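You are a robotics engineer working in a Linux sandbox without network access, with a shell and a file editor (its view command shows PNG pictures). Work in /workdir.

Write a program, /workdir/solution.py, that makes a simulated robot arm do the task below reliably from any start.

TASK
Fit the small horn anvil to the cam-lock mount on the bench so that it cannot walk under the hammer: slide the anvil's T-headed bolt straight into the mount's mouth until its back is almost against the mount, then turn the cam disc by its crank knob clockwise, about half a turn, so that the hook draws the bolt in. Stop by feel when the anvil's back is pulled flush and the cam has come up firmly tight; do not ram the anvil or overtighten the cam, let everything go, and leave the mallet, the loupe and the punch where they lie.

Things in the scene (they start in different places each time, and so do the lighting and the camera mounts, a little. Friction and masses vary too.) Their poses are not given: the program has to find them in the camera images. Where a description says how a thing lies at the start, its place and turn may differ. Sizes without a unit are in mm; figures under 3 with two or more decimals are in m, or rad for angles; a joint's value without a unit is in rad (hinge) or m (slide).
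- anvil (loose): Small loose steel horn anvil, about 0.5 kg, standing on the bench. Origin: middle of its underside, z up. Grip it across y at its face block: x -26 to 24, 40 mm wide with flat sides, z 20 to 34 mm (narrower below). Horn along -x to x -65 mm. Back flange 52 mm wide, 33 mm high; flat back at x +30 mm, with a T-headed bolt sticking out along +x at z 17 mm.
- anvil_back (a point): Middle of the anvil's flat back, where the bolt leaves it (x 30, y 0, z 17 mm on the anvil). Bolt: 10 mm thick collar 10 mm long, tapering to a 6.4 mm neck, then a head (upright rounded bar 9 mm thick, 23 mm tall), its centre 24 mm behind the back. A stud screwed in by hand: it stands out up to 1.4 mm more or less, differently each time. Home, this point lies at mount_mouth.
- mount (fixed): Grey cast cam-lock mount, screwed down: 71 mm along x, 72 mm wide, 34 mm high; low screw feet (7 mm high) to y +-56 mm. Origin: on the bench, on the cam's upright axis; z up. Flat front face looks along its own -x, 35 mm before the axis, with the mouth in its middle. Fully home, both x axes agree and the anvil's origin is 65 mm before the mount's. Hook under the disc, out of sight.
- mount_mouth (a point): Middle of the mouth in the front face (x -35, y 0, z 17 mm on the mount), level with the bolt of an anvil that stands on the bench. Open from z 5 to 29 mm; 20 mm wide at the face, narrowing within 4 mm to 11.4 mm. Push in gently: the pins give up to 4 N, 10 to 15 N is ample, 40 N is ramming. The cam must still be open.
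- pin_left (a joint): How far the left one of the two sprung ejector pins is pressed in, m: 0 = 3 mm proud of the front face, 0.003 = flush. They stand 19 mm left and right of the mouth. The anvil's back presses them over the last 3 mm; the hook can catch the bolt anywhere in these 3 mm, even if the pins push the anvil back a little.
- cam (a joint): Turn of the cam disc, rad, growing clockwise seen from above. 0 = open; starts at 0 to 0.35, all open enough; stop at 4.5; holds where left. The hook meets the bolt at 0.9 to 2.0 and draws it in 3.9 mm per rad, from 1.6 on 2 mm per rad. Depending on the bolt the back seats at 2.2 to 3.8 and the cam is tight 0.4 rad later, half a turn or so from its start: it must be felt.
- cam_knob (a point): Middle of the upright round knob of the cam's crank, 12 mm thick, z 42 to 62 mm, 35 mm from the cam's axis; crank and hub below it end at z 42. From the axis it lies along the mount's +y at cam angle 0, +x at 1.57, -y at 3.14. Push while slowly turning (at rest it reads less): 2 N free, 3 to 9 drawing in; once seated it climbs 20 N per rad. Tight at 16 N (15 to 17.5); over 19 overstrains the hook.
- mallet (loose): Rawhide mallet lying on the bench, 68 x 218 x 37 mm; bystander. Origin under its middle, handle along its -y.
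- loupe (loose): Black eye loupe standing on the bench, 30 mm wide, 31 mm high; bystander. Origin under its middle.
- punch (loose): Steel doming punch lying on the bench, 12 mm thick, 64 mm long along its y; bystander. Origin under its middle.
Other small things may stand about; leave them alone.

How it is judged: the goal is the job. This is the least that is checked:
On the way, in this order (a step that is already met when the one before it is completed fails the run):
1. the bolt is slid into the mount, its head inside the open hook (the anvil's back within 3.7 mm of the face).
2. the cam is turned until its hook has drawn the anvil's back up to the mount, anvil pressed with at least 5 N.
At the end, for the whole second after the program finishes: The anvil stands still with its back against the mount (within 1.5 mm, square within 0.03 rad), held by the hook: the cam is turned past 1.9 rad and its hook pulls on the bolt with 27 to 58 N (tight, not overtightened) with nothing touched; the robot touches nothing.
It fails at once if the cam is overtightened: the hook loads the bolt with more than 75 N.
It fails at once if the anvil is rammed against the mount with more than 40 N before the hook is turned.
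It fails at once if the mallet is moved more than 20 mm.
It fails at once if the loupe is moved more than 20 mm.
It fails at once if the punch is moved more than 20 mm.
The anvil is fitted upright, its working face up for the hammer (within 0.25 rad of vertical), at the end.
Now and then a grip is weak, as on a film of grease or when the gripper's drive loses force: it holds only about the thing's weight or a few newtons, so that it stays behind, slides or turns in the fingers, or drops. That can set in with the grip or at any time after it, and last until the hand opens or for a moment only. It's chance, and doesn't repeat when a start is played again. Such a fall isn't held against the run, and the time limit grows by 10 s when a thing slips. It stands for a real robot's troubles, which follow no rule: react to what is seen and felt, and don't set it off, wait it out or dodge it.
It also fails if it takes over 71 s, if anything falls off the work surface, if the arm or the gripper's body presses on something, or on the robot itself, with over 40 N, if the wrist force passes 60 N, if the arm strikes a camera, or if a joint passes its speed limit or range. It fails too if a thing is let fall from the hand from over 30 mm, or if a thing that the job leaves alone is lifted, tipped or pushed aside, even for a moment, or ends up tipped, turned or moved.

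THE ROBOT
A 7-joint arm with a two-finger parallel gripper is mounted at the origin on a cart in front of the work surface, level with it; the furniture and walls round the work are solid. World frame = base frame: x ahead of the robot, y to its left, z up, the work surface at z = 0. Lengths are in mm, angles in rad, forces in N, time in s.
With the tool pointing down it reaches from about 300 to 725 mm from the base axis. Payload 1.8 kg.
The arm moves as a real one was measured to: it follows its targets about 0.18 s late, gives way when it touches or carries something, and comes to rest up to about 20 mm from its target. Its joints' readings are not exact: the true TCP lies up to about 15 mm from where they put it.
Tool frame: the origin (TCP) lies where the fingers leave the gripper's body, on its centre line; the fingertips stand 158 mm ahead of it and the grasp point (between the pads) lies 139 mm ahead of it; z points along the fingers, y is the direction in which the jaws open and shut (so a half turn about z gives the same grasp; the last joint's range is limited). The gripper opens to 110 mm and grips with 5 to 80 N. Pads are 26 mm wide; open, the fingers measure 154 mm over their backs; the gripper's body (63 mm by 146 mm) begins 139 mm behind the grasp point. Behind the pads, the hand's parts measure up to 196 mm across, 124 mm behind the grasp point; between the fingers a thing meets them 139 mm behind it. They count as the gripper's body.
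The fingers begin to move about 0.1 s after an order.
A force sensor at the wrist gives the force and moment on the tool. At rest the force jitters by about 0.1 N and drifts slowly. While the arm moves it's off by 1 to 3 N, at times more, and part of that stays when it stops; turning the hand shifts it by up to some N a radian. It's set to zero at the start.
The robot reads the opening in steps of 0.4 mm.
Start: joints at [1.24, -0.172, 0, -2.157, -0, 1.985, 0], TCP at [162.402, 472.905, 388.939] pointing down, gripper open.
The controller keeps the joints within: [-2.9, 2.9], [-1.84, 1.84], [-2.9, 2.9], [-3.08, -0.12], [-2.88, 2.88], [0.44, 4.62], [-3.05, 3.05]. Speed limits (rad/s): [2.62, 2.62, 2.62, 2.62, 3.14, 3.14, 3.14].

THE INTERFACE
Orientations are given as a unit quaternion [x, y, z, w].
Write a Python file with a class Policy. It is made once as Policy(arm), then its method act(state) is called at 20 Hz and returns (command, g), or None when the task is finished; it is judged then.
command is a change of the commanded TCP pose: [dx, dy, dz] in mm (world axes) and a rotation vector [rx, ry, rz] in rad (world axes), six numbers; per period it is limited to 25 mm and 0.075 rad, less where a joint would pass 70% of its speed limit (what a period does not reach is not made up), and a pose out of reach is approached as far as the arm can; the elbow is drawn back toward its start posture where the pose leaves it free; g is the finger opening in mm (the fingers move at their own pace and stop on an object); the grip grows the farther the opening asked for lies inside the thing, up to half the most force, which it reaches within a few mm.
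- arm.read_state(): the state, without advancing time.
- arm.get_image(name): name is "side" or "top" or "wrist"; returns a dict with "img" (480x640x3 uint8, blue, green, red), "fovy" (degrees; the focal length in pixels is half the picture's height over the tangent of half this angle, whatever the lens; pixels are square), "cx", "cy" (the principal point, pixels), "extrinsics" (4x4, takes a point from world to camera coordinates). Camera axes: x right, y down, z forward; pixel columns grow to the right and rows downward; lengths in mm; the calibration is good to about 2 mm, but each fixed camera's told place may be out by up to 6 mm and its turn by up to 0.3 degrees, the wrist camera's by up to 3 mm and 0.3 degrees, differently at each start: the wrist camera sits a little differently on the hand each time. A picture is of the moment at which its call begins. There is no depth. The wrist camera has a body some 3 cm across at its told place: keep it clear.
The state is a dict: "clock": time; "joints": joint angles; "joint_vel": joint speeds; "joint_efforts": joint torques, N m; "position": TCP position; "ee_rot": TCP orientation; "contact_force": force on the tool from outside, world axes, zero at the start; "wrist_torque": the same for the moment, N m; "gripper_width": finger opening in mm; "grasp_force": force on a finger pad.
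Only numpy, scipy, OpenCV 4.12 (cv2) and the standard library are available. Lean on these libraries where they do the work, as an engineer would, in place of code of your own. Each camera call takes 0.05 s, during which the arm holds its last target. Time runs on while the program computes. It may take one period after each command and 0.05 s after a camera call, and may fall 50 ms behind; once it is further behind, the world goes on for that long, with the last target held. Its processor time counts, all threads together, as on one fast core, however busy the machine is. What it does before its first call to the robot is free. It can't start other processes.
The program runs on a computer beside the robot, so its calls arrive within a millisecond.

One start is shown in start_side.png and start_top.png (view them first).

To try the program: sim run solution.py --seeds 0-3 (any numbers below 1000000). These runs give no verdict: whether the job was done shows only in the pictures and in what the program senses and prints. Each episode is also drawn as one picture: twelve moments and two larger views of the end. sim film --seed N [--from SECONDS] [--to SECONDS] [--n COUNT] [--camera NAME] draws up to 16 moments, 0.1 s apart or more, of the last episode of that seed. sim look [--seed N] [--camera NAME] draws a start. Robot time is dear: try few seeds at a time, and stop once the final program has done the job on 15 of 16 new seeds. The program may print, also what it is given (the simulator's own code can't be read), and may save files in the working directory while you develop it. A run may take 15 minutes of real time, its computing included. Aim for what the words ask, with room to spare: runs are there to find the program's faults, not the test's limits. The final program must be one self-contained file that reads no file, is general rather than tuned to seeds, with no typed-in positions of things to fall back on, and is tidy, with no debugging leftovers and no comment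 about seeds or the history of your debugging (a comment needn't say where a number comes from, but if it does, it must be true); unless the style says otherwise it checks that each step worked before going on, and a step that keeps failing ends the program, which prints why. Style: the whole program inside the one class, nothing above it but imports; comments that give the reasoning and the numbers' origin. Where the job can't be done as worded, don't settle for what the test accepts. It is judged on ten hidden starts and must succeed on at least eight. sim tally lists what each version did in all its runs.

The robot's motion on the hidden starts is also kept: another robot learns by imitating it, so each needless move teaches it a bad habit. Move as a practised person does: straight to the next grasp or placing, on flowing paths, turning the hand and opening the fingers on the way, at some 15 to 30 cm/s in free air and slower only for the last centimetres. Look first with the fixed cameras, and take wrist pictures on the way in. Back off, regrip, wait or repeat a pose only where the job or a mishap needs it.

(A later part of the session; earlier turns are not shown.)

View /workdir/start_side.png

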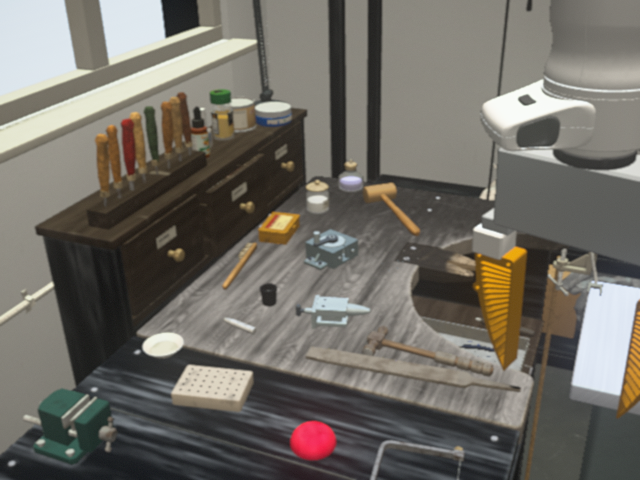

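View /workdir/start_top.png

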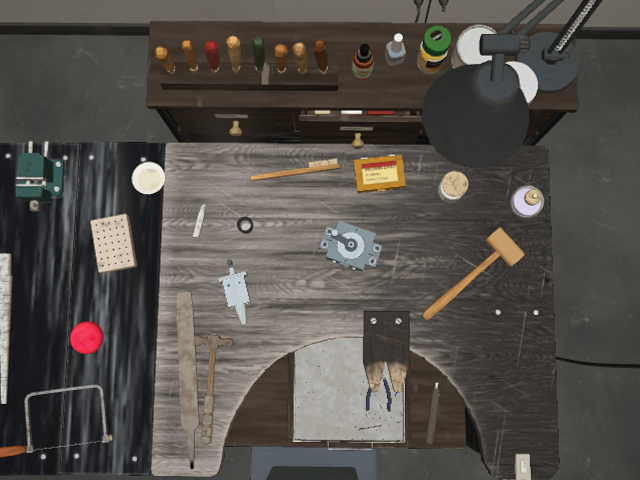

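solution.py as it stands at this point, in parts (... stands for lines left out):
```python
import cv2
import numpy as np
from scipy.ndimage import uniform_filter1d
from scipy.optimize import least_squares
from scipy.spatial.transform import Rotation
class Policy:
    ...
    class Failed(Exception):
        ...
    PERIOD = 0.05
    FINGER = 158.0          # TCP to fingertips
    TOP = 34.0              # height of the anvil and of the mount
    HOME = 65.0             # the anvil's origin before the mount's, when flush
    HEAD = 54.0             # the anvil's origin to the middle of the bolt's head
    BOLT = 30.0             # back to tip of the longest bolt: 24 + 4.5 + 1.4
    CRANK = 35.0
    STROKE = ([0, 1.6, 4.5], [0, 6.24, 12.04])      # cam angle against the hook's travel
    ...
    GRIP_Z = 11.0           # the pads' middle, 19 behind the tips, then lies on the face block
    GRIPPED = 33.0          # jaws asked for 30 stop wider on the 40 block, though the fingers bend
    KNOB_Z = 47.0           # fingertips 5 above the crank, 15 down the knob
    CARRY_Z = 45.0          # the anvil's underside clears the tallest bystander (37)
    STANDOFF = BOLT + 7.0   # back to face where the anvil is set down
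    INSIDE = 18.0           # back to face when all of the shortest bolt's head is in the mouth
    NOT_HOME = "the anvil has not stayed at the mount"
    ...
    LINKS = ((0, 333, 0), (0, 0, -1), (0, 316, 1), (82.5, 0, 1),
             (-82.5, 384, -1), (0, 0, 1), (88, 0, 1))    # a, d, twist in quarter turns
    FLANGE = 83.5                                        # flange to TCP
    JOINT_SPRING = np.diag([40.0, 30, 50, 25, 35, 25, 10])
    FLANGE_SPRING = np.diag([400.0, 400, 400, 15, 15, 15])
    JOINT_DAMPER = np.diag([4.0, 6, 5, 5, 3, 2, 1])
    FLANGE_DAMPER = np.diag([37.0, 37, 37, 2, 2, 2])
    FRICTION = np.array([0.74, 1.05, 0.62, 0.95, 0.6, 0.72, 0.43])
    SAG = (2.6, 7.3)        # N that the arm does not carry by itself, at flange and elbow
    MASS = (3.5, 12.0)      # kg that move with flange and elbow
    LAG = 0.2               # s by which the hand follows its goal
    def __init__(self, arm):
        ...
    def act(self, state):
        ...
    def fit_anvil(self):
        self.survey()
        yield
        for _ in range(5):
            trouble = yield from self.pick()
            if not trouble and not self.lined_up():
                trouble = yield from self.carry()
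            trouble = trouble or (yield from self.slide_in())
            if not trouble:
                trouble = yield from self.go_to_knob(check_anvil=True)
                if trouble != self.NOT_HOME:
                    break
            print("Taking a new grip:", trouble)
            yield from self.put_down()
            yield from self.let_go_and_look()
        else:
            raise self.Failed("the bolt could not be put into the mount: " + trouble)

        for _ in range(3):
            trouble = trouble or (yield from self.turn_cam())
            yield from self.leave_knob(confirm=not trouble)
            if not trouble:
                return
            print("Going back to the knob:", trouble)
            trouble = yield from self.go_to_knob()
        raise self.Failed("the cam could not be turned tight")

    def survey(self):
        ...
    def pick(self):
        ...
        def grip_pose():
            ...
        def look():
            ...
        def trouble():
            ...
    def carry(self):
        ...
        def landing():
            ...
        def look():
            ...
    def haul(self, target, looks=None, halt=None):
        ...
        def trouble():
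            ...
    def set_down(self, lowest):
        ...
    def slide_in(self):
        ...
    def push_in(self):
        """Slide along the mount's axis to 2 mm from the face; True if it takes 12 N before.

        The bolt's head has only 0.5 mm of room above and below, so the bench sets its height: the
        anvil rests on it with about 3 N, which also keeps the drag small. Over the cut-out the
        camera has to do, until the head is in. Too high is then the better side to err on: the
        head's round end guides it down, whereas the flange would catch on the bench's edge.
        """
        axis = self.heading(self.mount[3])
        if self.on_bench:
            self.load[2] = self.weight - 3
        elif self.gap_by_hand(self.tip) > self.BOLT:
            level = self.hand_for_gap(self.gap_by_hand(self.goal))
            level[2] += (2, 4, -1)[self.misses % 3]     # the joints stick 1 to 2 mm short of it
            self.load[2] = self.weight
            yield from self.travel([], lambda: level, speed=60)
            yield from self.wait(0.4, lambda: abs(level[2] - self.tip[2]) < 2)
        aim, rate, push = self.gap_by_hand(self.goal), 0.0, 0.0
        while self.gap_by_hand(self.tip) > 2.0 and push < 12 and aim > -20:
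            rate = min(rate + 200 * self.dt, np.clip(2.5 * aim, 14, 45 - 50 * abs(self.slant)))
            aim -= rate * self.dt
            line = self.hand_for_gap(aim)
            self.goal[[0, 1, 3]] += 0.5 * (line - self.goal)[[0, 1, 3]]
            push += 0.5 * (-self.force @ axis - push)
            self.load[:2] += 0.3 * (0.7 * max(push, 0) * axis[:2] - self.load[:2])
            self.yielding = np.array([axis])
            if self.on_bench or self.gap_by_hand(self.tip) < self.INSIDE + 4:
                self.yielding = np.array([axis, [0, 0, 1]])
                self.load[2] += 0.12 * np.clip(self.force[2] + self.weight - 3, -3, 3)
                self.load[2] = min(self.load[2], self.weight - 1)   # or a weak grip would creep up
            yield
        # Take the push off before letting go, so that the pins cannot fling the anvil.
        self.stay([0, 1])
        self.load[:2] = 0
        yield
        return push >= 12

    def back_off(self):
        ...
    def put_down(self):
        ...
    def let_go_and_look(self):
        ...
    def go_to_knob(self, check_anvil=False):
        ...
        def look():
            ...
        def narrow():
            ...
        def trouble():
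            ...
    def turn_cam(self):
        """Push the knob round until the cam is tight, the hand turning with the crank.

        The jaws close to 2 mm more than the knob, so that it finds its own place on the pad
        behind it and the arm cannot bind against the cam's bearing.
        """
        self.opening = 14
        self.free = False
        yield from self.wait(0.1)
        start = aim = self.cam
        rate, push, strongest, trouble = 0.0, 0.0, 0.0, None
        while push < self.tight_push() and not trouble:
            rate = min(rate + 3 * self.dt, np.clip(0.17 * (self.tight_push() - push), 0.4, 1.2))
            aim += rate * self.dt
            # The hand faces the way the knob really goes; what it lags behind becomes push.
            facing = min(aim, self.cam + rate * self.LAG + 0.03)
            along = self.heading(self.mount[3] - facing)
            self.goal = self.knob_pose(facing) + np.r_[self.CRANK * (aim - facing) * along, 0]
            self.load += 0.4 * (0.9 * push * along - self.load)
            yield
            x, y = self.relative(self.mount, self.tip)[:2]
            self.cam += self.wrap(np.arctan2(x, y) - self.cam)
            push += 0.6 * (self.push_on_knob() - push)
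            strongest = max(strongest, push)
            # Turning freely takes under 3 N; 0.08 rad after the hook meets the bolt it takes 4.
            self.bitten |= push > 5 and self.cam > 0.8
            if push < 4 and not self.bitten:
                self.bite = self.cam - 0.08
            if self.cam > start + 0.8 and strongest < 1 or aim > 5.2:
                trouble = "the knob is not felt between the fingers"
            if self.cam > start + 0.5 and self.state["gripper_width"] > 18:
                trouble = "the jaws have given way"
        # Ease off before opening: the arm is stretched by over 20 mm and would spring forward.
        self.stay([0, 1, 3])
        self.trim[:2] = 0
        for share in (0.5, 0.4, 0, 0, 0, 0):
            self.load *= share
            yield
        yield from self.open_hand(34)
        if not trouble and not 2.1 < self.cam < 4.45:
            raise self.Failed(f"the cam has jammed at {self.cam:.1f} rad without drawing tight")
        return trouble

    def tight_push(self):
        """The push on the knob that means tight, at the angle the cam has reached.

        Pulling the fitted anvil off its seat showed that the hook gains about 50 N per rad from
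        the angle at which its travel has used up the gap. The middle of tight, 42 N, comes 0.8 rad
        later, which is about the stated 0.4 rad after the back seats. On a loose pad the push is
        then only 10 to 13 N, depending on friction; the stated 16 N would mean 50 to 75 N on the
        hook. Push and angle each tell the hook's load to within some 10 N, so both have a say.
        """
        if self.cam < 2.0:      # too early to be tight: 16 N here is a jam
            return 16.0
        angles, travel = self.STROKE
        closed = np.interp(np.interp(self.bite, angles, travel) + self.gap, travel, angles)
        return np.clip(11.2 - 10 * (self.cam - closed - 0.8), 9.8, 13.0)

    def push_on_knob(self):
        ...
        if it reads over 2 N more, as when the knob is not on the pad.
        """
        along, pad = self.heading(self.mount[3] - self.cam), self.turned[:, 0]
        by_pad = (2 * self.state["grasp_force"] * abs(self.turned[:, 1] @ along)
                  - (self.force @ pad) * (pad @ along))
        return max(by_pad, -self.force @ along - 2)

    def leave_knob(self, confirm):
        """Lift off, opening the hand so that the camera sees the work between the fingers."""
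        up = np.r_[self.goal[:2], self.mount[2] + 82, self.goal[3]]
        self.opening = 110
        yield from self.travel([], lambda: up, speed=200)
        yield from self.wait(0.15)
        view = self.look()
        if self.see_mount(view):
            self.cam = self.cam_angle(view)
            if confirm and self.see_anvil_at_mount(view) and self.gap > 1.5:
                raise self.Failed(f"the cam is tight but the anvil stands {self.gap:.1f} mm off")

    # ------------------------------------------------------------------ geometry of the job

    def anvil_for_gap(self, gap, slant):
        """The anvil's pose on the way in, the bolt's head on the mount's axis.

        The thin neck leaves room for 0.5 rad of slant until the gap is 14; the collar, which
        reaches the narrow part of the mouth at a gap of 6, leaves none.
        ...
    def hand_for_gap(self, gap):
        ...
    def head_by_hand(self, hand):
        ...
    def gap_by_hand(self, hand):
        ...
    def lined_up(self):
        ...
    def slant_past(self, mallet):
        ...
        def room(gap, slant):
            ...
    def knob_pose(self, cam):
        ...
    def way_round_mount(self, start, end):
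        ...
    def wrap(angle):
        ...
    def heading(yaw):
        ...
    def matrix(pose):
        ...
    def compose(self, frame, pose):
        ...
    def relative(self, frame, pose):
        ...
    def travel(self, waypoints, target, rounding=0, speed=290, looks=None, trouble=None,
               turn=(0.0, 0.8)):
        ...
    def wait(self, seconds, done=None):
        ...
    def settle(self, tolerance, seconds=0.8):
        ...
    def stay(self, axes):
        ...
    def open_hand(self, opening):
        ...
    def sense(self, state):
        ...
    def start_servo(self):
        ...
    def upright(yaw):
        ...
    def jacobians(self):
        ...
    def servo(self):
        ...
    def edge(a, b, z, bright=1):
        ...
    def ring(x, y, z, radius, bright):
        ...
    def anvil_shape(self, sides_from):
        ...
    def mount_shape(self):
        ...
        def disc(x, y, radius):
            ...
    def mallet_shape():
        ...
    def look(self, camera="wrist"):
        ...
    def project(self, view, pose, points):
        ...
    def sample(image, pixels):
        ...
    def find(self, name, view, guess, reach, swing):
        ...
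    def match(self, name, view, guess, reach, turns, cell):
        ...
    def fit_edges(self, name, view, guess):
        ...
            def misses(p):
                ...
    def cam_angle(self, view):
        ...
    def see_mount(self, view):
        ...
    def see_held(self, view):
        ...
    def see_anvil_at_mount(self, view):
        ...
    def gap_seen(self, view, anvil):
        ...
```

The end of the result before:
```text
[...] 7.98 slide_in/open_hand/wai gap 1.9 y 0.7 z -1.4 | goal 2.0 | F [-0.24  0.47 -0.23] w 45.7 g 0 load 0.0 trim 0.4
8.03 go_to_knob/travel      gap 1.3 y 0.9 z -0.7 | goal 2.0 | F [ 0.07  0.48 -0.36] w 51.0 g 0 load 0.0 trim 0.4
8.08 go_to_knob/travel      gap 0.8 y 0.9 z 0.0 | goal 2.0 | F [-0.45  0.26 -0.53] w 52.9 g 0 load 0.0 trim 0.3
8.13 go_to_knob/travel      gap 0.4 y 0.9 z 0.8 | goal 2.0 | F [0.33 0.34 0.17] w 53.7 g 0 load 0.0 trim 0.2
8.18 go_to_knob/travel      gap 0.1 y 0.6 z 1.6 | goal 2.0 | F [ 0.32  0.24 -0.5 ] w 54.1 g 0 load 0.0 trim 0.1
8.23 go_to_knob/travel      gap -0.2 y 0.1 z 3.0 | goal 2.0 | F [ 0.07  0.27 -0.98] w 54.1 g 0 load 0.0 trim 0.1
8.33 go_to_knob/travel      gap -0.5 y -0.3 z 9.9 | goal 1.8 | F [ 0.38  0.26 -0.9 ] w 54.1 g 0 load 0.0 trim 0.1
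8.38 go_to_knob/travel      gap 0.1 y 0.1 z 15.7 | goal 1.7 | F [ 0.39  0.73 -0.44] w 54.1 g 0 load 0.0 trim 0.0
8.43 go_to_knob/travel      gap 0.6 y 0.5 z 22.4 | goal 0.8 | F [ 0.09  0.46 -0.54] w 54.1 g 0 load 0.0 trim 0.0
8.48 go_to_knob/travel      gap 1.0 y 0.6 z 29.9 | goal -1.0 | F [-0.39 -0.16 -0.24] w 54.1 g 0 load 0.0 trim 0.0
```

```bash
cd /workdir && python3 - <<'P'
s=open('solution.py').read()
def rep(a,b):
    global s
    assert s.count(a)==1,(s.count(a),a)
    s=s.replace(a,b)
rep('''        """Slide along the mount's axis to 2 mm from the face; True if it takes 12 N before.
''','''        """Slide along the mount's axis until the pins are felt; True if blocked with 12 N.
''')
rep('''        aim, rate, push = self.gap_by_hand(self.goal), 0.0, 0.0
        while self.gap_by_hand(self.tip) > 2.0 and push < 12 and aim > -20:
''','''        aim, rate, push, drag = self.gap_by_hand(self.goal), 0.0, 0.0, 2.0
        while push < 12 and aim > -20:
            # The pins add some 2 N to the drag. The camera's gap can be out by 1.5 mm.
            gap = self.gap_by_hand(self.tip)
            if gap < (2.0 if push > drag + 1.2 else 0.3):
                break
            if gap > 4.5:
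                drag += 0.2 * (push - drag)
''')
rep('''            if self.on_bench or self.gap_by_hand(self.tip) < self.INSIDE + 4:''','''            if self.on_bench or gap < self.INSIDE + 4:''')
rep('''            yield from self.leave_knob(confirm=not trouble)
            if not trouble:
                return
''','''            view = yield from self.leave_knob()
            if not trouble:
                return self.confirm(view)
''')
i=s.index('    def leave_knob(');j=s.index('    # ------------------------------------------------------------------ geometry')
s=s[:i]+'''    def leave_knob(self):
        """Lift off, opening the hand so that the camera sees the work between the fingers."""
        up = np.r_[self.goal[:2], self.mount[2] + 82, self.goal[3]]
        self.opening = 110
        yield from self.travel([], lambda: up, speed=200)
        yield from self.wait(0.15)
        view = self.look()
        if self.see_mount(view):
            self.cam = self.cam_angle(view)
        return view

    def confirm(self, view):
        if not self.see_anvil_at_mount(view):
            print(f"The cam is tight at {self.cam:.2f} rad; the picture does not show the anvil.")
        elif self.gap > 1.5:
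            raise self.Failed(f"the cam is tight but the anvil stands {self.gap:.1f} mm off")
        else:
            print(f"The cam is tight at {self.cam:.2f} rad and the gap is {self.gap:.1f} mm.")

'''+s[j:]
rep('''        yield from self.open_hand(34)
        if not trouble and not 2.1 < self.cam < 4.45:
            raise self.Failed(f"the cam has jammed at {self.cam:.1f} rad without drawing tight")
        return trouble
''','''        yield from self.open_hand(34)
        if trouble:
            return trouble
        if not 2.1 < self.cam < 4.45:
            raise self.Failed(f"the cam has jammed at {self.cam:.1f} rad without drawing tight")
        print(f"Turned with {push:.1f} N to {self.cam - self.closed_at():.2f} rad past closing.")
''')
rep('''        angles, travel = self.STROKE
        closed = np.interp(np.interp(self.bite, angles, travel) + self.gap, travel, angles)
        return np.clip(11.2 - 10 * (self.cam - closed - 0.8), 9.8, 13.0)
''','''        return np.clip(11.2 - 10 * (self.cam - self.closed_at() - 0.8), 9.8, 13.0)

    def closed_at(self):
        """Cam angle at which the hook has travelled the anvil's gap since it met the bolt."""
        angles, travel = self.STROKE
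        return np.interp(np.interp(self.bite, angles, travel) + self.gap, travel, angles)
''')
open('solution.py','w').write(s)
P
awk 'length>100{print FILENAME": "FNR": "length}' solution.py; python3 -m pyflakes solution.py; cat -n solution.py | sed -n '1,135p;385,560p'
```

```bash
cd /workdir && cat -n solution.py | sed -n '560,$p'
```

```text
     1	import cv2
     2	import numpy as np
     3	from scipy.ndimage import uniform_filter1d
     4	from scipy.optimize import least_squares
     5	from scipy.spatial.transform import Rotation
     6	
     7	
     8	class Policy:
     9	    """Slides the anvil's bolt into the cam-lock mount and turns the cam tight by feel.
    10	
    11	    A pose is [x, y, z, yaw]: of a thing's origin, or of the point between the fingertips with
    12	    the tool pointing down. The top camera gives first guesses. The wrist camera corrects them
    13	    on the way in; it shares the error of the joint readings, so that error drops out.
    14	    Each step of the job is a generator that yields once per control period.
    15	    """
    16	
    17	    class Failed(Exception):
    18	        """A step keeps failing, or cannot be repeated safely."""
    19	
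    20	    # From the task's description (mm, N, rad, s).
    21	    PERIOD = 0.05
    22	    FINGER = 158.0          # TCP to fingertips
    23	    TOP = 34.0              # height of the anvil and of the mount
    24	    HOME = 65.0             # the anvil's origin before the mount's, when flush
    25	    HEAD = 54.0             # the anvil's origin to the middle of the bolt's head
    26	    BOLT = 30.0             # back to tip of the longest bolt: 24 + 4.5 + 1.4
    27	    CRANK = 35.0
    28	    STROKE = ([0, 1.6, 4.5], [0, 6.24, 12.04])      # cam angle against the hook's travel
    29	
    30	    # Chosen from those sizes.
    31	    GRIP_Z = 11.0           # the pads' middle, 19 behind the tips, then lies on the face block
    32	    GRIPPED = 33.0          # jaws asked for 30 stop wider on the 40 block, though the fingers bend
    33	    KNOB_Z = 47.0           # fingertips 5 above the crank, 15 down the knob
    34	    CARRY_Z = 45.0          # the anvil's underside clears the tallest bystander (37)
    35	    STANDOFF = BOLT + 7.0   # back to face where the anvil is set down
    36	    INSIDE = 18.0           # back to face when all of the shortest bolt's head is in the mouth
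    37	
    38	    NOT_HOME = "the anvil has not stayed at the mount"
    39	
    40	    # The arm as a spring with dry friction, fitted to logged motion and joint torques.
    41	    LINKS = ((0, 333, 0), (0, 0, -1), (0, 316, 1), (82.5, 0, 1),
    42	             (-82.5, 384, -1), (0, 0, 1), (88, 0, 1))    # a, d, twist in quarter turns
    43	    FLANGE = 83.5                                        # flange to TCP
    44	    JOINT_SPRING = np.diag([40.0, 30, 50, 25, 35, 25, 10])
    45	    FLANGE_SPRING = np.diag([400.0, 400, 400, 15, 15, 15])
    46	    JOINT_DAMPER = np.diag([4.0, 6, 5, 5, 3, 2, 1])
    47	    FLANGE_DAMPER = np.diag([37.0, 37, 37, 2, 2, 2])
    48	    FRICTION = np.array([0.74, 1.05, 0.62, 0.95, 0.6, 0.72, 0.43])
    49	    SAG = (2.6, 7.3)        # N that the arm does not carry by itself, at flange and elbow
    50	    MASS = (3.5, 12.0)      # kg that move with flange and elbow
    51	    LAG = 0.2               # s by which the hand follows its goal
    52	
    53	    def __init__(self, arm):
    54	        self.arm = arm
    55	        self.shapes = {"anvil": self.anvil_shape(-24), "held": self.anvil_shape(18),
    56	                       "mount": self.mount_shape(), "mallet": self.mallet_shape()}
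    57	        self.job = None
    58	        self.anvil = self.mount = None  # poses as last seen
    59	        self.cam = None                 # the cam's angle
    60	        self.camera_shift = 0.0         # sideways error in the wrist camera's told place
    61	        self.weight = 5.0               # of the anvil, until it is weighed
    62	        self.slant = 0.0                # turn of the anvil about the bolt's head when set down
    63	        self.first_grip = None          # the hand's pose when it first took the anvil
    64	        self.holding = False
    65	        self.held = None                # the anvil's pose relative to the hand
    66	        self.on_bench = True            # whether the bench is under the held anvil
    67	        self.misses = 0                 # times the bolt was blocked short of the mouth
    68	        self.gap = None                 # from the anvil's back to the mount's face, as last seen
    69	        self.bite = 0.0                 # cam angle at which the hook was felt to meet the bolt
    70	        self.bitten = False
    71	
    72	    def act(self, state):
    73	        self.sense(state)
    74	        if self.job is None:
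    75	            self.start_servo()
    76	            self.job = self.fit_anvil()
    77	        try:
    78	            next(self.job)
    79	        except StopIteration:
    80	            return None
    81	        except self.Failed as why:
    82	            print("Stopped:", why)
    83	            return None
    84	        return self.servo(), self.opening
    85	
    86	    # ------------------------------------------------------------------ the job
    87	
    88	    def fit_anvil(self):
    89	        self.survey()
    90	        yield
    91	        for _ in range(5):
    92	            trouble = yield from self.pick()
    93	            if not trouble and not self.lined_up():
    94	                trouble = yield from self.carry()
    95	            trouble = trouble or (yield from self.slide_in())
    96	            if not trouble:
    97	                trouble = yield from self.go_to_knob(check_anvil=True)
    98	                if trouble != self.NOT_HOME:
    99	                    break
   100	            print("Taking a new grip:", trouble)
   101	            yield from self.put_down()
   102	            yield from self.let_go_and_look()
   103	        else:
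   104	            raise self.Failed("the bolt could not be put into the mount: " + trouble)
   105	
   106	        for _ in range(3):
   107	            trouble = trouble or (yield from self.turn_cam())
   108	            view = yield from self.leave_knob()
   109	            if not trouble:
   110	                return self.confirm(view)
   111	            print("Going back to the knob:", trouble)
   112	            trouble = yield from self.go_to_knob()
   113	        raise self.Failed("the cam could not be turned tight")
   114	
   115	    def survey(self):
   116	        """Find the parts anywhere on the bench within the arm's reach, turned any way."""
   117	        view, ahead = self.look("top"), np.array([450.0, 0, 0, 0])
   118	        self.anvil, self.mount, mallet = (self.find(name, view, ahead, 400, np.pi)
   119	                                          for name in ("anvil", "mount", "mallet"))
   120	        if self.anvil is None or self.mount is None:
   121	            raise self.Failed("the top camera does not show both the anvil and the mount")
   122	        self.cam = self.cam_angle(view)
   123	        if mallet is not None:
   124	            self.slant = self.slant_past(mallet)
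   125	
   126	    def pick(self):
   127	        """Come down on the face block, the wrist camera on the bolt's side, and grip it."""
   128	        seen = False
   129	
   130	        def grip_pose():
   131	            return self.anvil + [0, 0, self.GRIP_Z, 0]
   132	
   133	        def look():
   134	            nonlocal seen
   135	            pose = self.find("anvil", self.look(), self.anvil, 30, 0.1)
   385	            self.goal = self.knob_pose(facing) + np.r_[self.CRANK * (aim - facing) * along, 0]
   386	            self.load += 0.4 * (0.9 * push * along - self.load)
   387	            yield
   388	            x, y = self.relative(self.mount, self.tip)[:2]
   389	            self.cam += self.wrap(np.arctan2(x, y) - self.cam)
   390	            push += 0.6 * (self.push_on_knob() - push)
   391	            strongest = max(strongest, push)
   392	            # Turning freely takes under 3 N; 0.08 rad after the hook meets the bolt it takes 4.
   393	            self.bitten |= push > 5 and self.cam > 0.8
   394	            if push < 4 and not self.bitten:
   395	                self.bite = self.cam - 0.08
   396	            if self.cam > start + 0.8 and strongest < 1 or aim > 5.2:
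   397	                trouble = "the knob is not felt between the fingers"
   398	            if self.cam > start + 0.5 and self.state["gripper_width"] > 18:
   399	                trouble = "the jaws have given way"
   400	        # Ease off before opening: the arm is stretched by over 20 mm and would spring forward.
   401	        self.stay([0, 1, 3])
   402	        self.trim[:2] = 0
   403	        for share in (0.5, 0.4, 0, 0, 0, 0):
   404	            self.load *= share
   405	            yield
   406	        yield from self.open_hand(34)
   407	        if trouble:
   408	            return trouble
   409	        if not 2.1 < self.cam < 4.45:
   410	            raise self.Failed(f"the cam has jammed at {self.cam:.1f} rad without drawing tight")
   411	        print(f"Turned with {push:.1f} N to {self.cam - self.closed_at():.2f} rad past closing.")
   412	
   413	    def tight_push(self):
   414	        """The push on the knob that means tight, at the angle the cam has reached.
   415	
   416	        Pulling the fitted anvil off its seat showed that the hook gains about 50 N per rad from
   417	        the angle at which its travel has used up the gap. The middle of tight, 42 N, comes 0.8 rad
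   418	        later, which is about the stated 0.4 rad after the back seats. On a loose pad the push is
   419	        then only 10 to 13 N, depending on friction; the stated 16 N would mean 50 to 75 N on the
   420	        hook. Push and angle each tell the hook's load to within some 10 N, so both have a say.
   421	        """
   422	        if self.cam < 2.0:      # too early to be tight: 16 N here is a jam
   423	            return 16.0
   424	        return np.clip(11.2 - 10 * (self.cam - self.closed_at() - 0.8), 9.8, 13.0)
   425	
   426	    def closed_at(self):
   427	        """Cam angle at which the hook has travelled the anvil's gap since it met the bolt."""
   428	        angles, travel = self.STROKE
   429	        return np.interp(np.interp(self.bite, angles, travel) + self.gap, travel, angles)
   430	
   431	    def push_on_knob(self):
   432	        """Force along the knob's circle.
   433	
   434	        With one pad loaded, the grasp force (the mean of both) is half the push across the jaws,
   435	        free of the wrist sensor's offsets. The wrist adds the part along the pad, and stands in
   436	        if it reads over 2 N more, as when the knob is not on the pad.
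   437	        """
   438	        along, pad = self.heading(self.mount[3] - self.cam), self.turned[:, 0]
   439	        by_pad = (2 * self.state["grasp_force"] * abs(self.turned[:, 1] @ along)
   440	                  - (self.force @ pad) * (pad @ along))
   441	        return max(by_pad, -self.force @ along - 2)
   442	
   443	    def leave_knob(self):
   444	        """Lift off, opening the hand so that the camera sees the work between the fingers."""
   445	        up = np.r_[self.goal[:2], self.mount[2] + 82, self.goal[3]]
   446	        self.opening = 110
   447	        yield from self.travel([], lambda: up, speed=200)
   448	        yield from self.wait(0.15)
   449	        view = self.look()
   450	        if self.see_mount(view):
   451	            self.cam = self.cam_angle(view)
   452	        return view
   453	
   454	    def confirm(self, view):
   455	        if not self.see_anvil_at_mount(view):
   456	            print(f"The cam is tight at {self.cam:.2f} rad; the picture does not show the anvil.")
   457	        elif self.gap > 1.5:
   458	            raise self.Failed(f"the cam is tight but the anvil stands {self.gap:.1f} mm off")
   459	        else:
   460	            print(f"The cam is tight at {self.cam:.2f} rad and the gap is {self.gap:.1f} mm.")
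   461	
   462	    # ------------------------------------------------------------------ geometry of the job
   463	
   464	    def anvil_for_gap(self, gap, slant):
   465	        """The anvil's pose on the way in, the bolt's head on the mount's axis.
   466	
   467	        The thin neck leaves room for 0.5 rad of slant until the gap is 14; the collar, which
   468	        reaches the narrow part of the mouth at a gap of 6, leaves none.
   469	        """
   470	        turn = slant * np.clip((gap - 6) / 16, 0, 1)
   471	        head = self.compose(self.mount, [self.HEAD - self.HOME - gap, 0, 0, turn])
   472	        return self.compose(head, [-self.HEAD, 0, 0, 0])
   473	
   474	    def hand_for_gap(self, gap):
   475	        anvil = self.anvil_for_gap(gap, self.slant)
   476	        return self.compose(anvil, self.relative(self.held, np.zeros(4)))
   477	
   478	    def head_by_hand(self, hand):
   479	        """Pose of the held anvil's bolt head, relative to the mount."""
   480	        anvil = self.compose(hand, self.held)
   481	        return self.relative(self.mount, self.compose(anvil, [self.HEAD, 0, 0, 0]))
   482	
   483	    def gap_by_hand(self, hand):
   484	        return self.HEAD - self.HOME - self.head_by_hand(hand)[0]
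   485	
   486	    def lined_up(self):
   487	        """Whether the held anvil already stands at the mouth, where it must not be lifted."""
   488	        gap, (_, side, _, yaw) = self.gap_by_hand(self.tip), self.head_by_hand(self.tip)
   489	        return (-3 < gap < self.BOLT and abs(side) < 10
   490	                or -3 < gap < self.STANDOFF + 10 and abs(side) < 5 and abs(yaw - self.slant) < 0.15)
   491	
   492	    def slant_past(self, mallet):
   493	        """The least slant that keeps anvil and fingertips clear of the mallet on the way in.
   494	
   495	        The mallet is long enough to reach in front of the mouth; mostly no slant is needed.
   496	        """
   497	        half = [(30, 26), (9, 27), (0, 27), (-9, 27), (-26, 20), (-26, 10), (-42, 6)]
   498	        outline = np.array([(x, side * y, 0, 1) for x, y in half for side in (1, -1)]).T
   499	
   500	        def room(gap, slant):
   501	            anvil = self.relative(mallet, self.anvil_for_gap(gap, slant))
   502	            x, y = (self.matrix(anvil) @ outline)[:2]
   503	            handle = np.hypot(x - np.clip(x, -101, 72), y) - 8.5
   504	            head = np.hypot(x - np.clip(x, 72, 109), y - np.clip(y, -34, 34))
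   505	            return min(handle.min(), head.min())
   506	
   507	        # 10 mm covers the top camera's error and the arm's; 4 mm of overlap is beyond doubt.
   508	        best, most = 0.0, -np.inf
   509	        for slant in sorted(np.linspace(-0.5, 0.5, 11), key=abs):
   510	            least = min(room(gap, slant) for gap in np.linspace(12, self.STANDOFF, 6))
   511	            if least > most and most < 10:
   512	                best, most = slant, least
   513	        if min(most, room(0, 0)) < -4:
   514	            raise self.Failed("the mallet lies where the anvil has to go and must not be moved")
   515	        return best
   516	
   517	    def knob_pose(self, cam):
   518	        """Hand pose at the knob, jaws across the crank as far as the last joint allows."""
   519	        pose = self.compose(self.mount, [self.CRANK * np.sin(cam), self.CRANK * np.cos(cam),
   520	                                         self.KNOB_Z, np.pi / 2 - cam])
   521	        pose[3] = max(pose[3], self.tip[3] + self.state["joints"][6] - 2.95)
   522	        return pose
   523	
   524	    def way_round_mount(self, start, end):
   525	        """Waypoints of the flattest bow that keeps the anvil from passing over the mount.
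   526	
   527	        Should it drop, it then lands on the bench. The anvil's middle stays 88 from the cam's
   528	        axis (the mount's corner 50, the anvil's 38), its centre line 42 from the knob.
   529	        """
   530	        u = np.linspace(0, 1, 25)[:, None]
   531	        line = start + u * (end - start)
   532	        line[:, 2] = np.minimum(line[:, 2], end[2] + 15)    # a start in mid-air adds no height
   533	        across = self.heading(np.arctan2(*(end - start)[1::-1]) + np.pi / 2)[:2]
   534	        facing = np.c_[np.cos(line[:, 3]), np.sin(line[:, 3])]
   535	        spine = np.linspace(-60, 55, 8)[:, None, None] * facing
   536	        knob = self.knob_pose(self.cam)[:2]
   537	        for bow in sorted(range(-150, 151, 10), key=abs):
   538	            xy = line[:, :2] + 4 * u * (1 - u) * bow * across
   539	            to_axis = np.linalg.norm(xy - self.mount[:2], axis=1)
   540	            to_knob = np.linalg.norm(xy + spine - knob, axis=2).min(axis=0)
   541	            if (to_axis.min() >= min(88, to_axis[0]) and to_knob.min() >= min(42, to_knob[0])
   542	                    and np.linalg.norm(xy, axis=1).max() <= max(700, np.hypot(*start[:2]))):
   543	                return np.c_[xy, line[:, 2] + self.CARRY_Z]
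   544	        return line[:, :3] + [0, 0, 75]
   545	
   546	    @staticmethod
   547	    def wrap(angle):
   548	        return (angle + np.pi) % (2 * np.pi) - np.pi
   549	
   550	    @staticmethod
   551	    def heading(yaw):
   552	        return np.array([np.cos(yaw), np.sin(yaw), 0.0])
   553	
   554	    @staticmethod
   555	    def matrix(pose):
   556	        c, s = np.cos(pose[3]), np.sin(pose[3])
   557	        return np.array([[c, -s, 0, pose[0]], [s, c, 0, pose[1]], [0, 0, 1, pose[2]], [0, 0, 0, 1]])
   558	
   559	    def compose(self, frame, pose):
   560	        return np.r_[(self.matrix(frame) @ np.r_[pose[:3], 1])[:3], frame[3] + pose[3]]
```

```text
   560	        return np.r_[(self.matrix(frame) @ np.r_[pose[:3], 1])[:3], frame[3] + pose[3]]
   561	
   562	    def relative(self, frame, pose):
   563	        return np.r_[self.matrix(frame)[:3, :3].T @ (pose[:3] - frame[:3]),
   564	                     self.wrap(pose[3] - frame[3])]
   565	
   566	    # ------------------------------------------------------------------ moving
   567	
   568	    def travel(self, waypoints, target, rounding=0, speed=290, looks=None, trouble=None,
   569	               turn=(0.0, 0.8)):
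   570	        """One flowing move through `waypoints` to `target()`, which may change on the way.
   571	
   572	        `looks` maps a distance still to go to a function called once there. The hand turns over
   573	        the share `turn` of the way. The move ends early with what `trouble()` reports.
   574	        """
   575	        start, end = self.goal.copy(), target()
   576	        corners = np.vstack([start[:3], *waypoints, end[:3]])
   577	        run = np.r_[0, np.cumsum(np.linalg.norm(np.diff(corners, axis=0), axis=1))]
   578	        along = np.linspace(0, run[-1], max(int(run[-1]), 4))
   579	        path = np.column_stack([np.interp(along, run, column) for column in corners.T])
   580	        half = min(rounding // 2, len(path) - 1)
   581	        if half:
   582	            padded = np.pad(path, ((half, half), (0, 0)), "reflect", reflect_type="odd")
   583	            path = uniform_filter1d(padded, 2 * half + 1, axis=0)[half:-half]
   584	        share = np.clip((np.linspace(0, 1, len(path)) - turn[0]) / (turn[1] - turn[0]), 0, 1)
   585	        share = uniform_filter1d(share, len(path) // 5 + 1, mode="nearest")
   586	        share = (share - share[0]) / (share[-1] - share[0])
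   587	        path = np.c_[path, start[3] + (end[3] - start[3]) * share]
   588	
   589	        # Speed: at most 1.3 rad/s of turning, 900 mm/s2 in bends, 700 speeding up, 400 slowing.
   590	        steps = np.diff(path, axis=0)
   591	        length = np.linalg.norm(steps[:, :3], axis=1) + 1e-6
   592	        bend = np.linalg.norm(np.gradient(steps[:, :3] / length[:, None], axis=0), axis=1) / length
   593	        limit = np.minimum.reduce([np.full(len(length), float(speed)), np.sqrt(900 / (bend + 1e-9)),
   594	                                   1.3 * length / (np.abs(steps[:, 3]) + 1e-9)]) ** 2
   595	        run = np.cumsum(length) - length / 2
   596	        left = length.sum() - run
   597	        limit = np.minimum(1400 * run + np.minimum.accumulate(np.minimum(limit - 1400 * run, 0)),
   598	                           800 * left + np.minimum.accumulate(
   599	                               np.minimum(limit - 800 * left, 0)[::-1])[::-1])
   600	        times = np.r_[0, np.cumsum(length / np.sqrt(limit))]
   601	
   602	        looks = sorted((looks or {}).items(), key=lambda item: -item[0])
   603	        shift, now = np.zeros(4), 0.0
   604	        while True:
   605	            now += self.dt
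   606	            missing = target() - end - shift
   607	            shift += missing * min(0.3, 4.0 / (np.linalg.norm(missing[:3]) + 1e-9))
   608	            self.goal = np.array([np.interp(now, times, column) for column in path.T]) + shift
   609	            yield
   610	            why = trouble and trouble()
   611	            if why:
   612	                return why
   613	            if looks and np.interp(now, times[1:], left) < looks[0][0]:
   614	                looks.pop(0)[1]()
   615	            elif now >= times[-1] and np.linalg.norm(missing[:3]) < 1:
   616	                self.goal = target()
   617	                return None
   618	
   619	    def wait(self, seconds, done=None):
   620	        end = self.clock + seconds - 0.01
   621	        while self.clock < end and not (done and done()):
   622	            yield
   623	
   624	    def settle(self, tolerance, seconds=0.8):
   625	        yield from self.wait(seconds,
   626	                             lambda: np.linalg.norm(self.goal[:3] - self.tip[:3]) < tolerance)
   627	
   628	    def stay(self, axes):
   629	        """Make where the hand is its goal along these axes, as if it always had been."""
   630	        for goal in [self.goal] + [goal for _, goal in self.trail]:
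   631	            goal[axes] = self.tip[axes]
   632	
   633	    def open_hand(self, opening):
   634	        self.opening = opening
   635	        yield from self.wait(0.6, lambda: self.state["gripper_width"] > opening - 8)
   636	        self.load[:] = 0
   637	        self.yielding = np.zeros((0, 3))
   638	        self.free, self.holding = True, False
   639	
   640	    # ------------------------------------------------------------------ sensing and servo
   641	
   642	    def sense(self, state):
   643	        first = self.job is None
   644	        self.state = state
   645	        self.dt = self.PERIOD if first else min(state["clock"] - self.trail[-1][0], 2 * self.PERIOD)
   646	        self.clock = state["clock"]
   647	        self.turned = Rotation.from_quat(state["ee_rot"]).as_matrix()
   648	        yaw = np.arctan2(self.turned[1, 0], self.turned[0, 0])
   649	        if not first:
   650	            yaw = self.tip[3] + self.wrap(yaw - self.tip[3])
   651	        self.tip = np.r_[state["position"] + self.FINGER * self.turned[:, 2], yaw]
   652	
   653	        # The force sensor has one offset that turns with the hand and one that does not. Both
   654	        # are fitted to the readings of the empty hand, the slow ones counting most.
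   655	        if first:
   656	            self.free = True
   657	            self.zero_fit = [1e-3 * np.eye(5), np.zeros(5)]
   658	        terms = np.c_[self.turned[:, :2], np.eye(3)]
   659	        reading = np.asarray(state["contact_force"], float)
   660	        normal, moment = self.zero_fit
   661	        self.force = reading - terms @ np.linalg.solve(normal, moment)
   662	        if self.free and abs(self.force[2]) < 3:
   663	            weight = 1 / (1 + (np.linalg.norm(state["joint_vel"]) / 0.15) ** 2)
   664	            normal += weight * terms.T @ terms
   665	            moment += weight * terms.T @ reading
   666	
   667	    def start_servo(self):
   668	        self.goal = self.tip.copy()
   669	        self.trail = [(self.clock - ago, self.goal.copy()) for ago in (1, self.PERIOD)]
   670	        self.opening = self.state["gripper_width"]
   671	        self.load = np.zeros(3)             # force the fingertips are to exert
   672	        self.trim = np.zeros(6)
   673	        self.yielding = np.zeros((0, 3))    # directions in contact, where errors are not summed
   674	        # The arm starts with its target upright and, as it sags, 4.5 mm above the reading.
   675	        self.sent = (self.state["position"] + [0, 0, 4.5], self.upright(self.tip[3]))
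   676	
   677	    @staticmethod
   678	    def upright(yaw):
   679	        return Rotation.from_euler("xz", [np.pi, yaw])
   680	
   681	    def jacobians(self):
   682	        """Jacobians (in m) of the elbow, the flange and the fingertips."""
   683	        frame, frames = np.eye(4), []
   684	        for (a, d, twist), q in zip(self.LINKS, self.state["joints"]):
   685	            c, s, ct = np.cos(q), np.sin(q), 1 - abs(twist)
   686	            frame = frame @ [[c, -s, 0, a], [s * ct, c * ct, -twist, -twist * d],
   687	                             [s * twist, c * twist, ct, ct * d], [0, 0, 0, 1]]
   688	            frames.append(frame)
   689	        axes, origins = np.array(frames)[:, :3, 2], np.array(frames)[:, :3, 3]
   690	        flange = self.state["position"] - self.FLANGE * self.turned[:, 2]
   691	        elbow, flange, tips = (np.c_[np.cross(axes, point - origins) / 1000, axes].T
   692	                               for point in (origins[3], flange, self.tip[:3]))
   693	        elbow[:, 3:] = 0
   694	        return elbow, flange, tips
   695	
   696	    def servo(self):
   697	        """The command that brings the fingertips to self.goal.
   698	
   699	        The arm is soft (about 0.5 N/mm) and its joints stick, so the target is set off by the
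   700	        stretch that friction, weight and load need; feedback removes what is left.
   701	        """
   702	        self.trail = self.trail[-12:] + [(self.clock, self.goal.copy())]
   703	        times, goals = (np.array(column) for column in zip(*self.trail))
   704	        # A command acts about 0.1 s late. It is worked out for the goal of 0.1 s ago, whose speed
   705	        # and acceleration are known by now, so the hand runs 0.2 s behind the goal.
   706	        ago = np.array([0, 0.05, 0.1, 0.15, 0.2, 0.25])
   707	        past = np.column_stack([np.interp(self.clock - ago, times, column) for column in goals.T])
   708	        aim, due = past[2], past[4]
   709	        as_twist = np.array([[1e-3, 0, 0, 0], [0, 1e-3, 0, 0], [0, 0, 1e-3, 0],
   710	                             [0, 0, 0, 0], [0, 0, 0, 0], [0, 0, 0, 1]])
   711	        elbow, flange, tips = self.jacobians()
   712	        to_joints = np.linalg.pinv(tips)
   713	        pace = to_joints @ as_twist @ (past[1] - past[3]) / 0.1
   714	        surge = to_joints @ as_twist @ (past[0] - 2 * past[2] + past[4]) / 0.01
   715	
   716	        tilt = (self.upright(due[3]) * Rotation.from_matrix(self.turned.T)).as_rotvec()
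   717	        error = np.r_[(due[:3] - self.tip[:3]) / 1000, tilt]
   718	        slack = as_twist @ (past[3] - past[5]) / 0.1 - tips @ self.state["joint_vel"]
   719	        summed = np.r_[error[:3] - self.yielding.T @ (self.yielding @ error[:3]), tilt]
   720	
   721	        # Friction is met in the direction each joint should move, an error counting as a wish to
   722	        # close it in 0.4 s; just under all of it, or the joints would hunt.
   723	        friction = 0.95 * self.FRICTION * np.tanh((pace + to_joints @ summed / 0.4) / 0.02)
   724	        spring = flange.T @ self.FLANGE_SPRING @ flange + self.JOINT_SPRING
   725	        damper = flange.T @ self.FLANGE_DAMPER @ flange + self.JOINT_DAMPER
   726	        mass = self.MASS[0] * flange[:3].T @ flange[:3] + self.MASS[1] * elbow[:3].T @ elbow[:3]
   727	        torque = (friction + mass @ surge + damper @ pace + self.SAG[0] * flange[2]
   728	                  + self.SAG[1] * elbow[2] + tips[:3].T @ self.load)
   729	
   730	        # The delay allows only low gains. Errors are summed mainly while slow, and each term is
   731	        # held to 12 mm (6 N), so that a blocked hand does not press hard.
   732	        bound = np.array([0.012] * 3 + [0.04] * 3)
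   733	        gain = 1.2 * self.dt / (1 + (np.linalg.norm(pace) / 0.3) ** 2)
   734	        self.trim += gain * np.clip(summed, -bound / 4, bound / 4)
   735	        self.trim = np.clip(self.trim, -bound, bound)
   736	        offset = (tips @ np.linalg.solve(spring, torque) + self.trim
   737	                  + np.clip(0.15 * error + 0.1 * slack, -bound, bound))
   738	
   739	        turned = Rotation.from_rotvec(offset[3:]) * self.upright(aim[3])
   740	        position = aim[:3] + 1000 * offset[:3] - turned.apply([0, 0, self.FINGER])
   741	        move, turn = position - self.sent[0], (turned * self.sent[1].inv()).as_rotvec()
   742	        # Stay inside the controller's limits per period, or its target would differ from ours.
   743	        scale = 1 / max(1, np.linalg.norm(move) / 24.5, np.linalg.norm(turn) / 0.074)
   744	        self.sent = (self.sent[0] + scale * move, Rotation.from_rotvec(scale * turn) * self.sent[1])
   745	        return scale * np.r_[move, turn]
   746	
   747	    # ------------------------------------------------------------------ seeing
   748	
   749	    @staticmethod
   750	    def edge(a, b, z, bright=1):
   751	        """Points along a straight edge, the thing on its left: x, y, z, direction, polarity."""
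   752	        a, b = np.array(a, float), np.array(b, float)
   753	        length = np.linalg.norm(b - a)
   754	        points = np.linspace(a, b, max(2, int(length / 1.5)))
   755	        return np.c_[points, np.tile([z, *(b - a) / length, 0, bright], (len(points), 1))]
   756	
   757	    @staticmethod
   758	    def ring(x, y, z, radius, bright):
   759	        a = np.linspace(0, 2 * np.pi, max(8, int(2 * radius)), endpoint=False)
   760	        return np.c_[x + radius * np.cos(a), y + radius * np.sin(a), 0 * a + z,
   761	                     -np.sin(a), np.cos(a), 0 * a, 0 * a + bright]
   762	
   763	    def anvil_shape(self, sides_from):
   764	        """Patches (outline, brightness) and edges as seen from above.
   765	
   766	        Sizes not in the task's description were measured in rectified wrist pictures. The sides
   767	        count only from x = `sides_from` on, as the pads cover the rest of a held anvil's.
   768	        """
   769	        patches = [([(-26, -20), (24, -20), (24, 20), (-26, 20)], 1.0),
   770	                   ([(24, -26), (30, -26), (30, 26), (24, 26)], 1.0),
   771	                   ([(-26, 10), (-45, 8), (-63, 3), (-63, -3), (-45, -8), (-26, -10)], 0.7),
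   772	                   ([(30, -5), (43, -5), (43, 5), (30, 5)], 0.6),
   773	                   ([(43, -3), (58, -5), (58, 5), (43, 3)], -0.4)]
   774	        # The edges are rounded, so they show up to 0.5 mm inside the stated sizes.
   775	        edges = [self.edge((sides_from, -19.5), (23, -19.5), 33.5),
   776	                 self.edge((23, 19.5), (sides_from, 19.5), 33.5),
   777	                 self.edge((-25.5, 18), (-25.5, 11), 33.5),
   778	                 self.edge((-25.5, -11), (-25.5, -18), 33.5),
   779	                 self.edge((29.7, -24), (29.7, -7), 33), self.edge((29.7, 7), (29.7, 24), 33),
   780	                 self.edge((24.7, -25.7), (29.3, -25.7), 33),
   781	                 self.edge((29.3, 25.7), (24.7, 25.7), 33)]
   782	        # The face has a square hole and a round one.
   783	        holes = [self.edge((11.3, 8), (12.7, 8), 34, -1), self.edge((14, 9.3), (14, 10.7), 34, -1),
   784	                 self.edge((10, 10.7), (10, 9.3), 34, -1), self.ring(12, -10, 34, 1.6, -1),
   785	                 self.edge((12.7, 12), (11.3, 12), 34, -1)]
   786	        return {"patches": patches, "box": (-72, 66, 34), "height": self.TOP, "blue": 1,
   787	                "edges": np.vstack(edges + holes)}
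   788	
   789	    def mount_shape(self):
   790	        """The same for the mount: feet, body, bright disc, dark hub and crank, screws and holes."""
   791	        def disc(x, y, radius):
   792	            return self.ring(x, y, 0, radius, 0)[:, :2]
   793	
   794	        patches = [([(-19, -55), (19, -55), (19, 55), (-19, 55)], 0.3),
   795	                   ([(-35, -36), (36, -36), (36, 36), (-35, 36)], 0.3),
   796	                   (disc(0, 0, 25), 1.0), (disc(0, 0, 12), -0.5), (disc(0, 0, 4), 0.3),
   797	                   ([(-5, 0), (5, 0), (11, 30), (0, 32)], -0.5), (disc(6, 35, 5), 0.8)]
   798	        patches += [(disc(x, y, 4), -0.5) for x in (-13, 13) for y in (-47, 47)]
   799	        edges = [self.edge((-35, 34), (-35, -34), 34, 0), self.edge((36, -34), (36, 34), 34, 0),
   800	                 self.edge((-33, -36), (-25, -36), 34, 0), self.edge((27, -36), (34, -36), 34, 0),
   801	                 self.edge((-25, 36), (-33, 36), 34, 0), self.edge((34, 36), (27, 36), 34, 0),
   802	                 self.ring(0, 0, 34, 24.6, 1), self.ring(0, 0, 42.5, 5.2, 1),
   803	                 self.ring(30.4, 0, 34, 1.5, -1), self.ring(-30, 0, 34, 1.5, -1)]
   804	        return {"patches": patches, "box": (-44, 45, 63), "height": self.TOP, "blue": 1,
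   805	                "edges": np.vstack(edges)}
   806	
   807	    @staticmethod
   808	    def mallet_shape():
   809	        """Tan head and handle, here along x. Only the top camera looks for it, so no edges."""
   810	        head = [(72, -34), (109, -34), (109, 34), (72, 34)]
   811	        handle = [(-109, -8.5), (-70, -8.5), (72, -5), (72, 5), (-70, 8.5), (-109, 8.5)]
   812	        return {"patches": [(head, 1.0), (handle, 0.8)], "box": (-120, 120, 44), "height": 12,
   813	                "blue": -1}
   814	
   815	    def look(self, camera="wrist"):
   816	        """A picture with its projection, and the hand's pose at that moment."""
   817	        state = self.arm.read_state()
   818	        shot = self.arm.get_image(camera)
   819	        self.sense(self.arm.read_state())
   820	        focal = 240 / np.tan(np.radians(shot["fovy"]) / 2)
   821	        lens = np.array([[focal, 0, shot["cx"]], [0, focal, shot["cy"]], [0, 0, 1]])
   822	        blue, green, red = cv2.split(cv2.GaussianBlur(shot["img"].astype(np.float32), (0, 0), 0.7))
   823	        # Steel is bluer than wood under any of the lights; the fingers are a deep yellow. The side
   824	        # table is bluish too, but dark, so `tones` weighs colour and brightness together.
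   825	        bright = (blue + green + red) / 3
   826	        layers = cv2.merge([bright, 100 * cv2.log((blue + 10) / (red + 10))])
   827	        tones = cv2.merge([bright, blue + 5 * (blue - red)])
   828	        fingers = (layers[..., 1] < -55) & (camera == "wrist")
   829	        hidden = cv2.dilate(fingers.astype(np.uint8), np.ones((9, 9), np.uint8))
   830	        hidden[:9] = hidden[-9:] = hidden[:, :9] = hidden[:, -9:] = 1
   831	        turned = Rotation.from_quat(state["ee_rot"]).as_matrix()
   832	        hand = np.r_[state["position"] + self.FINGER * turned[:, 2],
   833	                     np.arctan2(turned[1, 0], turned[0, 0])]
   834	        placed = np.asarray(shot["extrinsics"])[:3]
   835	        if camera == "wrist":
   836	            sideways = self.heading(hand[3] + np.pi / 2)
   837	            placed = placed @ self.matrix(np.r_[self.camera_shift * sideways, 0])
   838	        return {"P": lens @ placed, "layers": layers, "tones": tones,
   839	                "shown": 1 - hidden, "fixed": camera != "wrist", "hand": hand}
   840	
   841	    def project(self, view, pose, points):
   842	        seen = np.c_[points, np.ones(len(points))] @ (view["P"] @ self.matrix(pose)).T
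   843	        return seen[:, :2] / seen[:, 2:]
   844	
   845	    @staticmethod
   846	    def sample(image, pixels):
   847	        pixels = pixels.astype(np.float32)
   848	        return cv2.remap(image, pixels[..., 0], pixels[..., 1], cv2.INTER_LINEAR)
   849	
   850	    def find(self, name, view, guess, reach, swing):
   851	        """Pose of a part within `reach` mm and `swing` rad of `guess`, or None."""
   852	        if swing > 0.2:
   853	            turns = np.arange(-swing, swing, np.pi / 18)
   854	            guess, _ = self.match(name, view, guess, reach, turns, 3.0)
   855	            guess[3] = self.wrap(guess[3])
   856	            reach, swing = 6, 0.12
   857	        turns = np.linspace(-swing, swing, 5)
   858	        if view["fixed"]:
   859	            pose, _ = self.match(name, view, guess, reach, turns, 1.5)
   860	            pose, score = self.match(name, view, pose, 2, turns / 4, 1.0)
   861	            return pose if score > 0.6 else None
   862	        pose, share = self.fit_edges(name, view, guess)
   863	        if share < 0.7:
   864	            matched, _ = self.match(name, view, guess, reach, turns, 1.5)
   865	            other = self.fit_edges(name, view, matched)
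   866	            pose, share = max((pose, share), other, key=lambda fit: fit[1])
   867	        # The joint readings are out by up to 15 mm; a fit much higher or lower is something else.
   868	        return pose if share > 0.5 and abs(pose[2] - guess[2]) < 25 else None
   869	
   870	    def match(self, name, view, guess, reach, turns, cell):
   871	        """Best correlation of the part's top view with the picture laid flat at its height."""
   872	        shape = self.shapes[name]
   873	        back, front, side = shape["box"]
   874	        size = np.round([(front - back) / cell, 2 * side / cell]).astype(int)
   875	        bright, blue = np.zeros((2, 4 * size[1], 4 * size[0]), np.float32)
   876	        for outline, value in shape["patches"]:
   877	            corners = np.int32(np.round((np.array(outline) - [back, -side]) * 4 / cell + 1.5))
   878	            cv2.fillPoly(bright, [corners], value)
   879	            cv2.fillPoly(blue, [corners], shape["blue"])
   880	        patterns = [cv2.resize(p, size, interpolation=cv2.INTER_AREA) for p in (bright, blue)]
   881	
   882	        shown = view["shown"].copy()
   883	        if name != "mount" and not view["fixed"]:   # the mount is steel too
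   884	            top = np.array([(-35, -36, 34), (36, -36, 34), (36, 36, 34), (-35, 36, 34)])
   885	            cv2.fillPoly(shown, [self.project(view, self.mount, top).astype(np.int32)], 0)
   886	        plain = np.median(view["tones"][::8, ::8][shown[::8, ::8] > 0], axis=0)
   887	        layers = (view["tones"] - plain) * shown[..., None]
   888	        if not view["fixed"]:
   889	            layers = cv2.blur(layers, (3, 3))
   890	        margin = int(np.ceil(reach / cell))
   891	        flat = np.array([[cell, 0, back - margin * cell], [0, cell, -side - margin * cell],
   892	                         [0, 0, shape["height"]], [0, 0, 1]])
   893	        best = (guess, -1.0)
   894	        for turn in turns:
   895	            frame = guess + [0, 0, 0, turn]
   896	            image = cv2.warpPerspective(layers, view["P"] @ self.matrix(frame) @ flat,
   897	                                        size + 2 * margin,
   898	                                        flags=cv2.INTER_LINEAR | cv2.WARP_INVERSE_MAP)
   899	            image[::2, ::2] += 2    # a grain, or blank areas would correlate with anything
   900	            scores = sum(cv2.matchTemplate(layer, pattern, cv2.TM_CCOEFF_NORMED)
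   901	                         for layer, pattern in zip(cv2.split(image), patterns)) / 2
   902	            _, score, _, (x, y) = cv2.minMaxLoc(scores)
   903	            if score > best[1]:
   904	                best = self.compose(frame, [(x - margin) * cell, (y - margin) * cell, 0, 0]), score
   905	        return best
   906	
   907	    def fit_edges(self, name, view, guess):
   908	        """Pose that lays the part's edges on the picture's, and the share of them that agree.
   909	
   910	        The part's known size gives its distance, and so the height of the bench.
   911	        """
   912	        edges, pose = self.shapes[name]["edges"], np.array(guess, float)
   913	        for reach in (7, 4, 2):
   914	            pixels = self.project(view, pose, edges[:, :3])
   915	            shown = self.sample(view["shown"], pixels[None])[0] > 0
   916	            if shown.mean() < 0.35:
   917	                return pose, 0.0
   918	            points, pixels, polarity = edges[shown, :3], pixels[shown], edges[shown, 6:]
   919	            along = self.project(view, pose, points + edges[shown, 3:6]) - pixels
   920	            inward = along[:, ::-1] * [1, -1] / np.linalg.norm(along, axis=1, keepdims=True)
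   921	            offsets = np.arange(-reach - 0.75, reach + 0.76, 0.25)
   922	            across = pixels[:, None] + inward[:, None] * offsets[:, None]
   923	            profile = self.sample(view["layers"], across)
   924	            lighter, bluer = np.moveaxis(profile[:, 6:] - profile[:, :-6], 2, 0) * [[[1]], [[2]]]
   925	            strength = np.select([polarity > 0, polarity < 0],
   926	                                 [np.maximum(lighter, bluer), -lighter], np.hypot(lighter, bluer))
   927	            found = pixels + inward * offsets[3:-3][strength.argmax(axis=1), None]
   928	            clear = strength.max(axis=1) > 5
   929	
   930	            def misses(p):
   931	                return ((self.project(view, p, points) - found) * inward).sum(axis=1) * clear
   932	
   933	            fit = least_squares(misses, pose, loss="cauchy", f_scale=reach / 4,
   934	                                x_scale=[1, 1, 5, 0.03], max_nfev=8)
   935	            pose = fit.x
   936	        # Long edges still agree when slid along themselves, so both directions must fit, and so
   937	        # must the holes, which look the same whatever lies behind the part. 1.5 pixels allow for
   938	        # the blur of a picture taken on the move.
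   939	        agree, lengthwise = clear & (np.abs(fit.fun) < 1.5), np.abs(edges[shown, 3]) > 0.7
   940	        groups = (lengthwise, ~lengthwise, polarity[:, 0] < 0)
   941	        return pose, min(agree[group].sum() / max(group.sum(), 8) for group in groups)
   942	
   943	    def cam_angle(self, view):
   944	        """The crank is the dark spoke over the bright disc."""
   945	        angles, radii = np.meshgrid(np.arange(-1, 5.2, 0.02), np.arange(14, 24, 2), indexing="ij")
   946	        points = np.c_[(radii * np.sin(angles)).ravel(), (radii * np.cos(angles)).ravel(),
   947	                       np.full(angles.size, 41.0)]
   948	        pixels = self.project(view, self.mount, points).reshape(*angles.shape, 2)
   949	        bright = self.sample(view["layers"], pixels)[..., 0]
   950	        bright[self.sample(view["shown"], pixels) == 0] = 255
   951	        return angles[uniform_filter1d(bright.mean(axis=1), 29).argmin(), 0]
   952	
   953	    def see_mount(self, view):
   954	        pose = self.find("mount", view, self.mount, 30, 0.06)
   955	        if pose is not None:
   956	            self.mount = pose
   957	        return pose is not None
   958	
   959	    def see_held(self, view):
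   960	        """Measure where the anvil sits in the hand; False if it is not about there."""
   961	        pose = self.find("held", view, self.compose(view["hand"], self.held), 14, 0.06)
   962	        if pose is not None:
   963	            self.held = self.relative(view["hand"], pose)
   964	        return pose is not None
   965	
   966	    def see_anvil_at_mount(self, view):
   967	        """Measure the gap the anvil has been left with; False if the picture does not show it."""
   968	        home = self.compose(self.mount, [-self.HOME - 1, 0, 0, 0])
   969	        pose = self.find("anvil", view, home, 14, 0.06)
   970	        if pose is not None:
   971	            self.anvil, self.gap = pose, self.gap_seen(view, pose)
   972	        return pose is not None
   973	
   974	    def gap_seen(self, view, anvil):
   975	        """Gap from the top of the anvil's back to the mount's face, both taken at one distance."""
   976	        pixel = self.project(view, anvil, np.array([[30.0, 0, 33]]))[0]
   977	        plane = view["P"] @ self.matrix(self.mount) @ [[1, 0, 0], [0, 1, 0], [0, 0, 33], [0, 0, 1]]
   978	        x, _, w = np.linalg.solve(plane, np.r_[pixel, 1])
   979	        return -35 - x / w
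```

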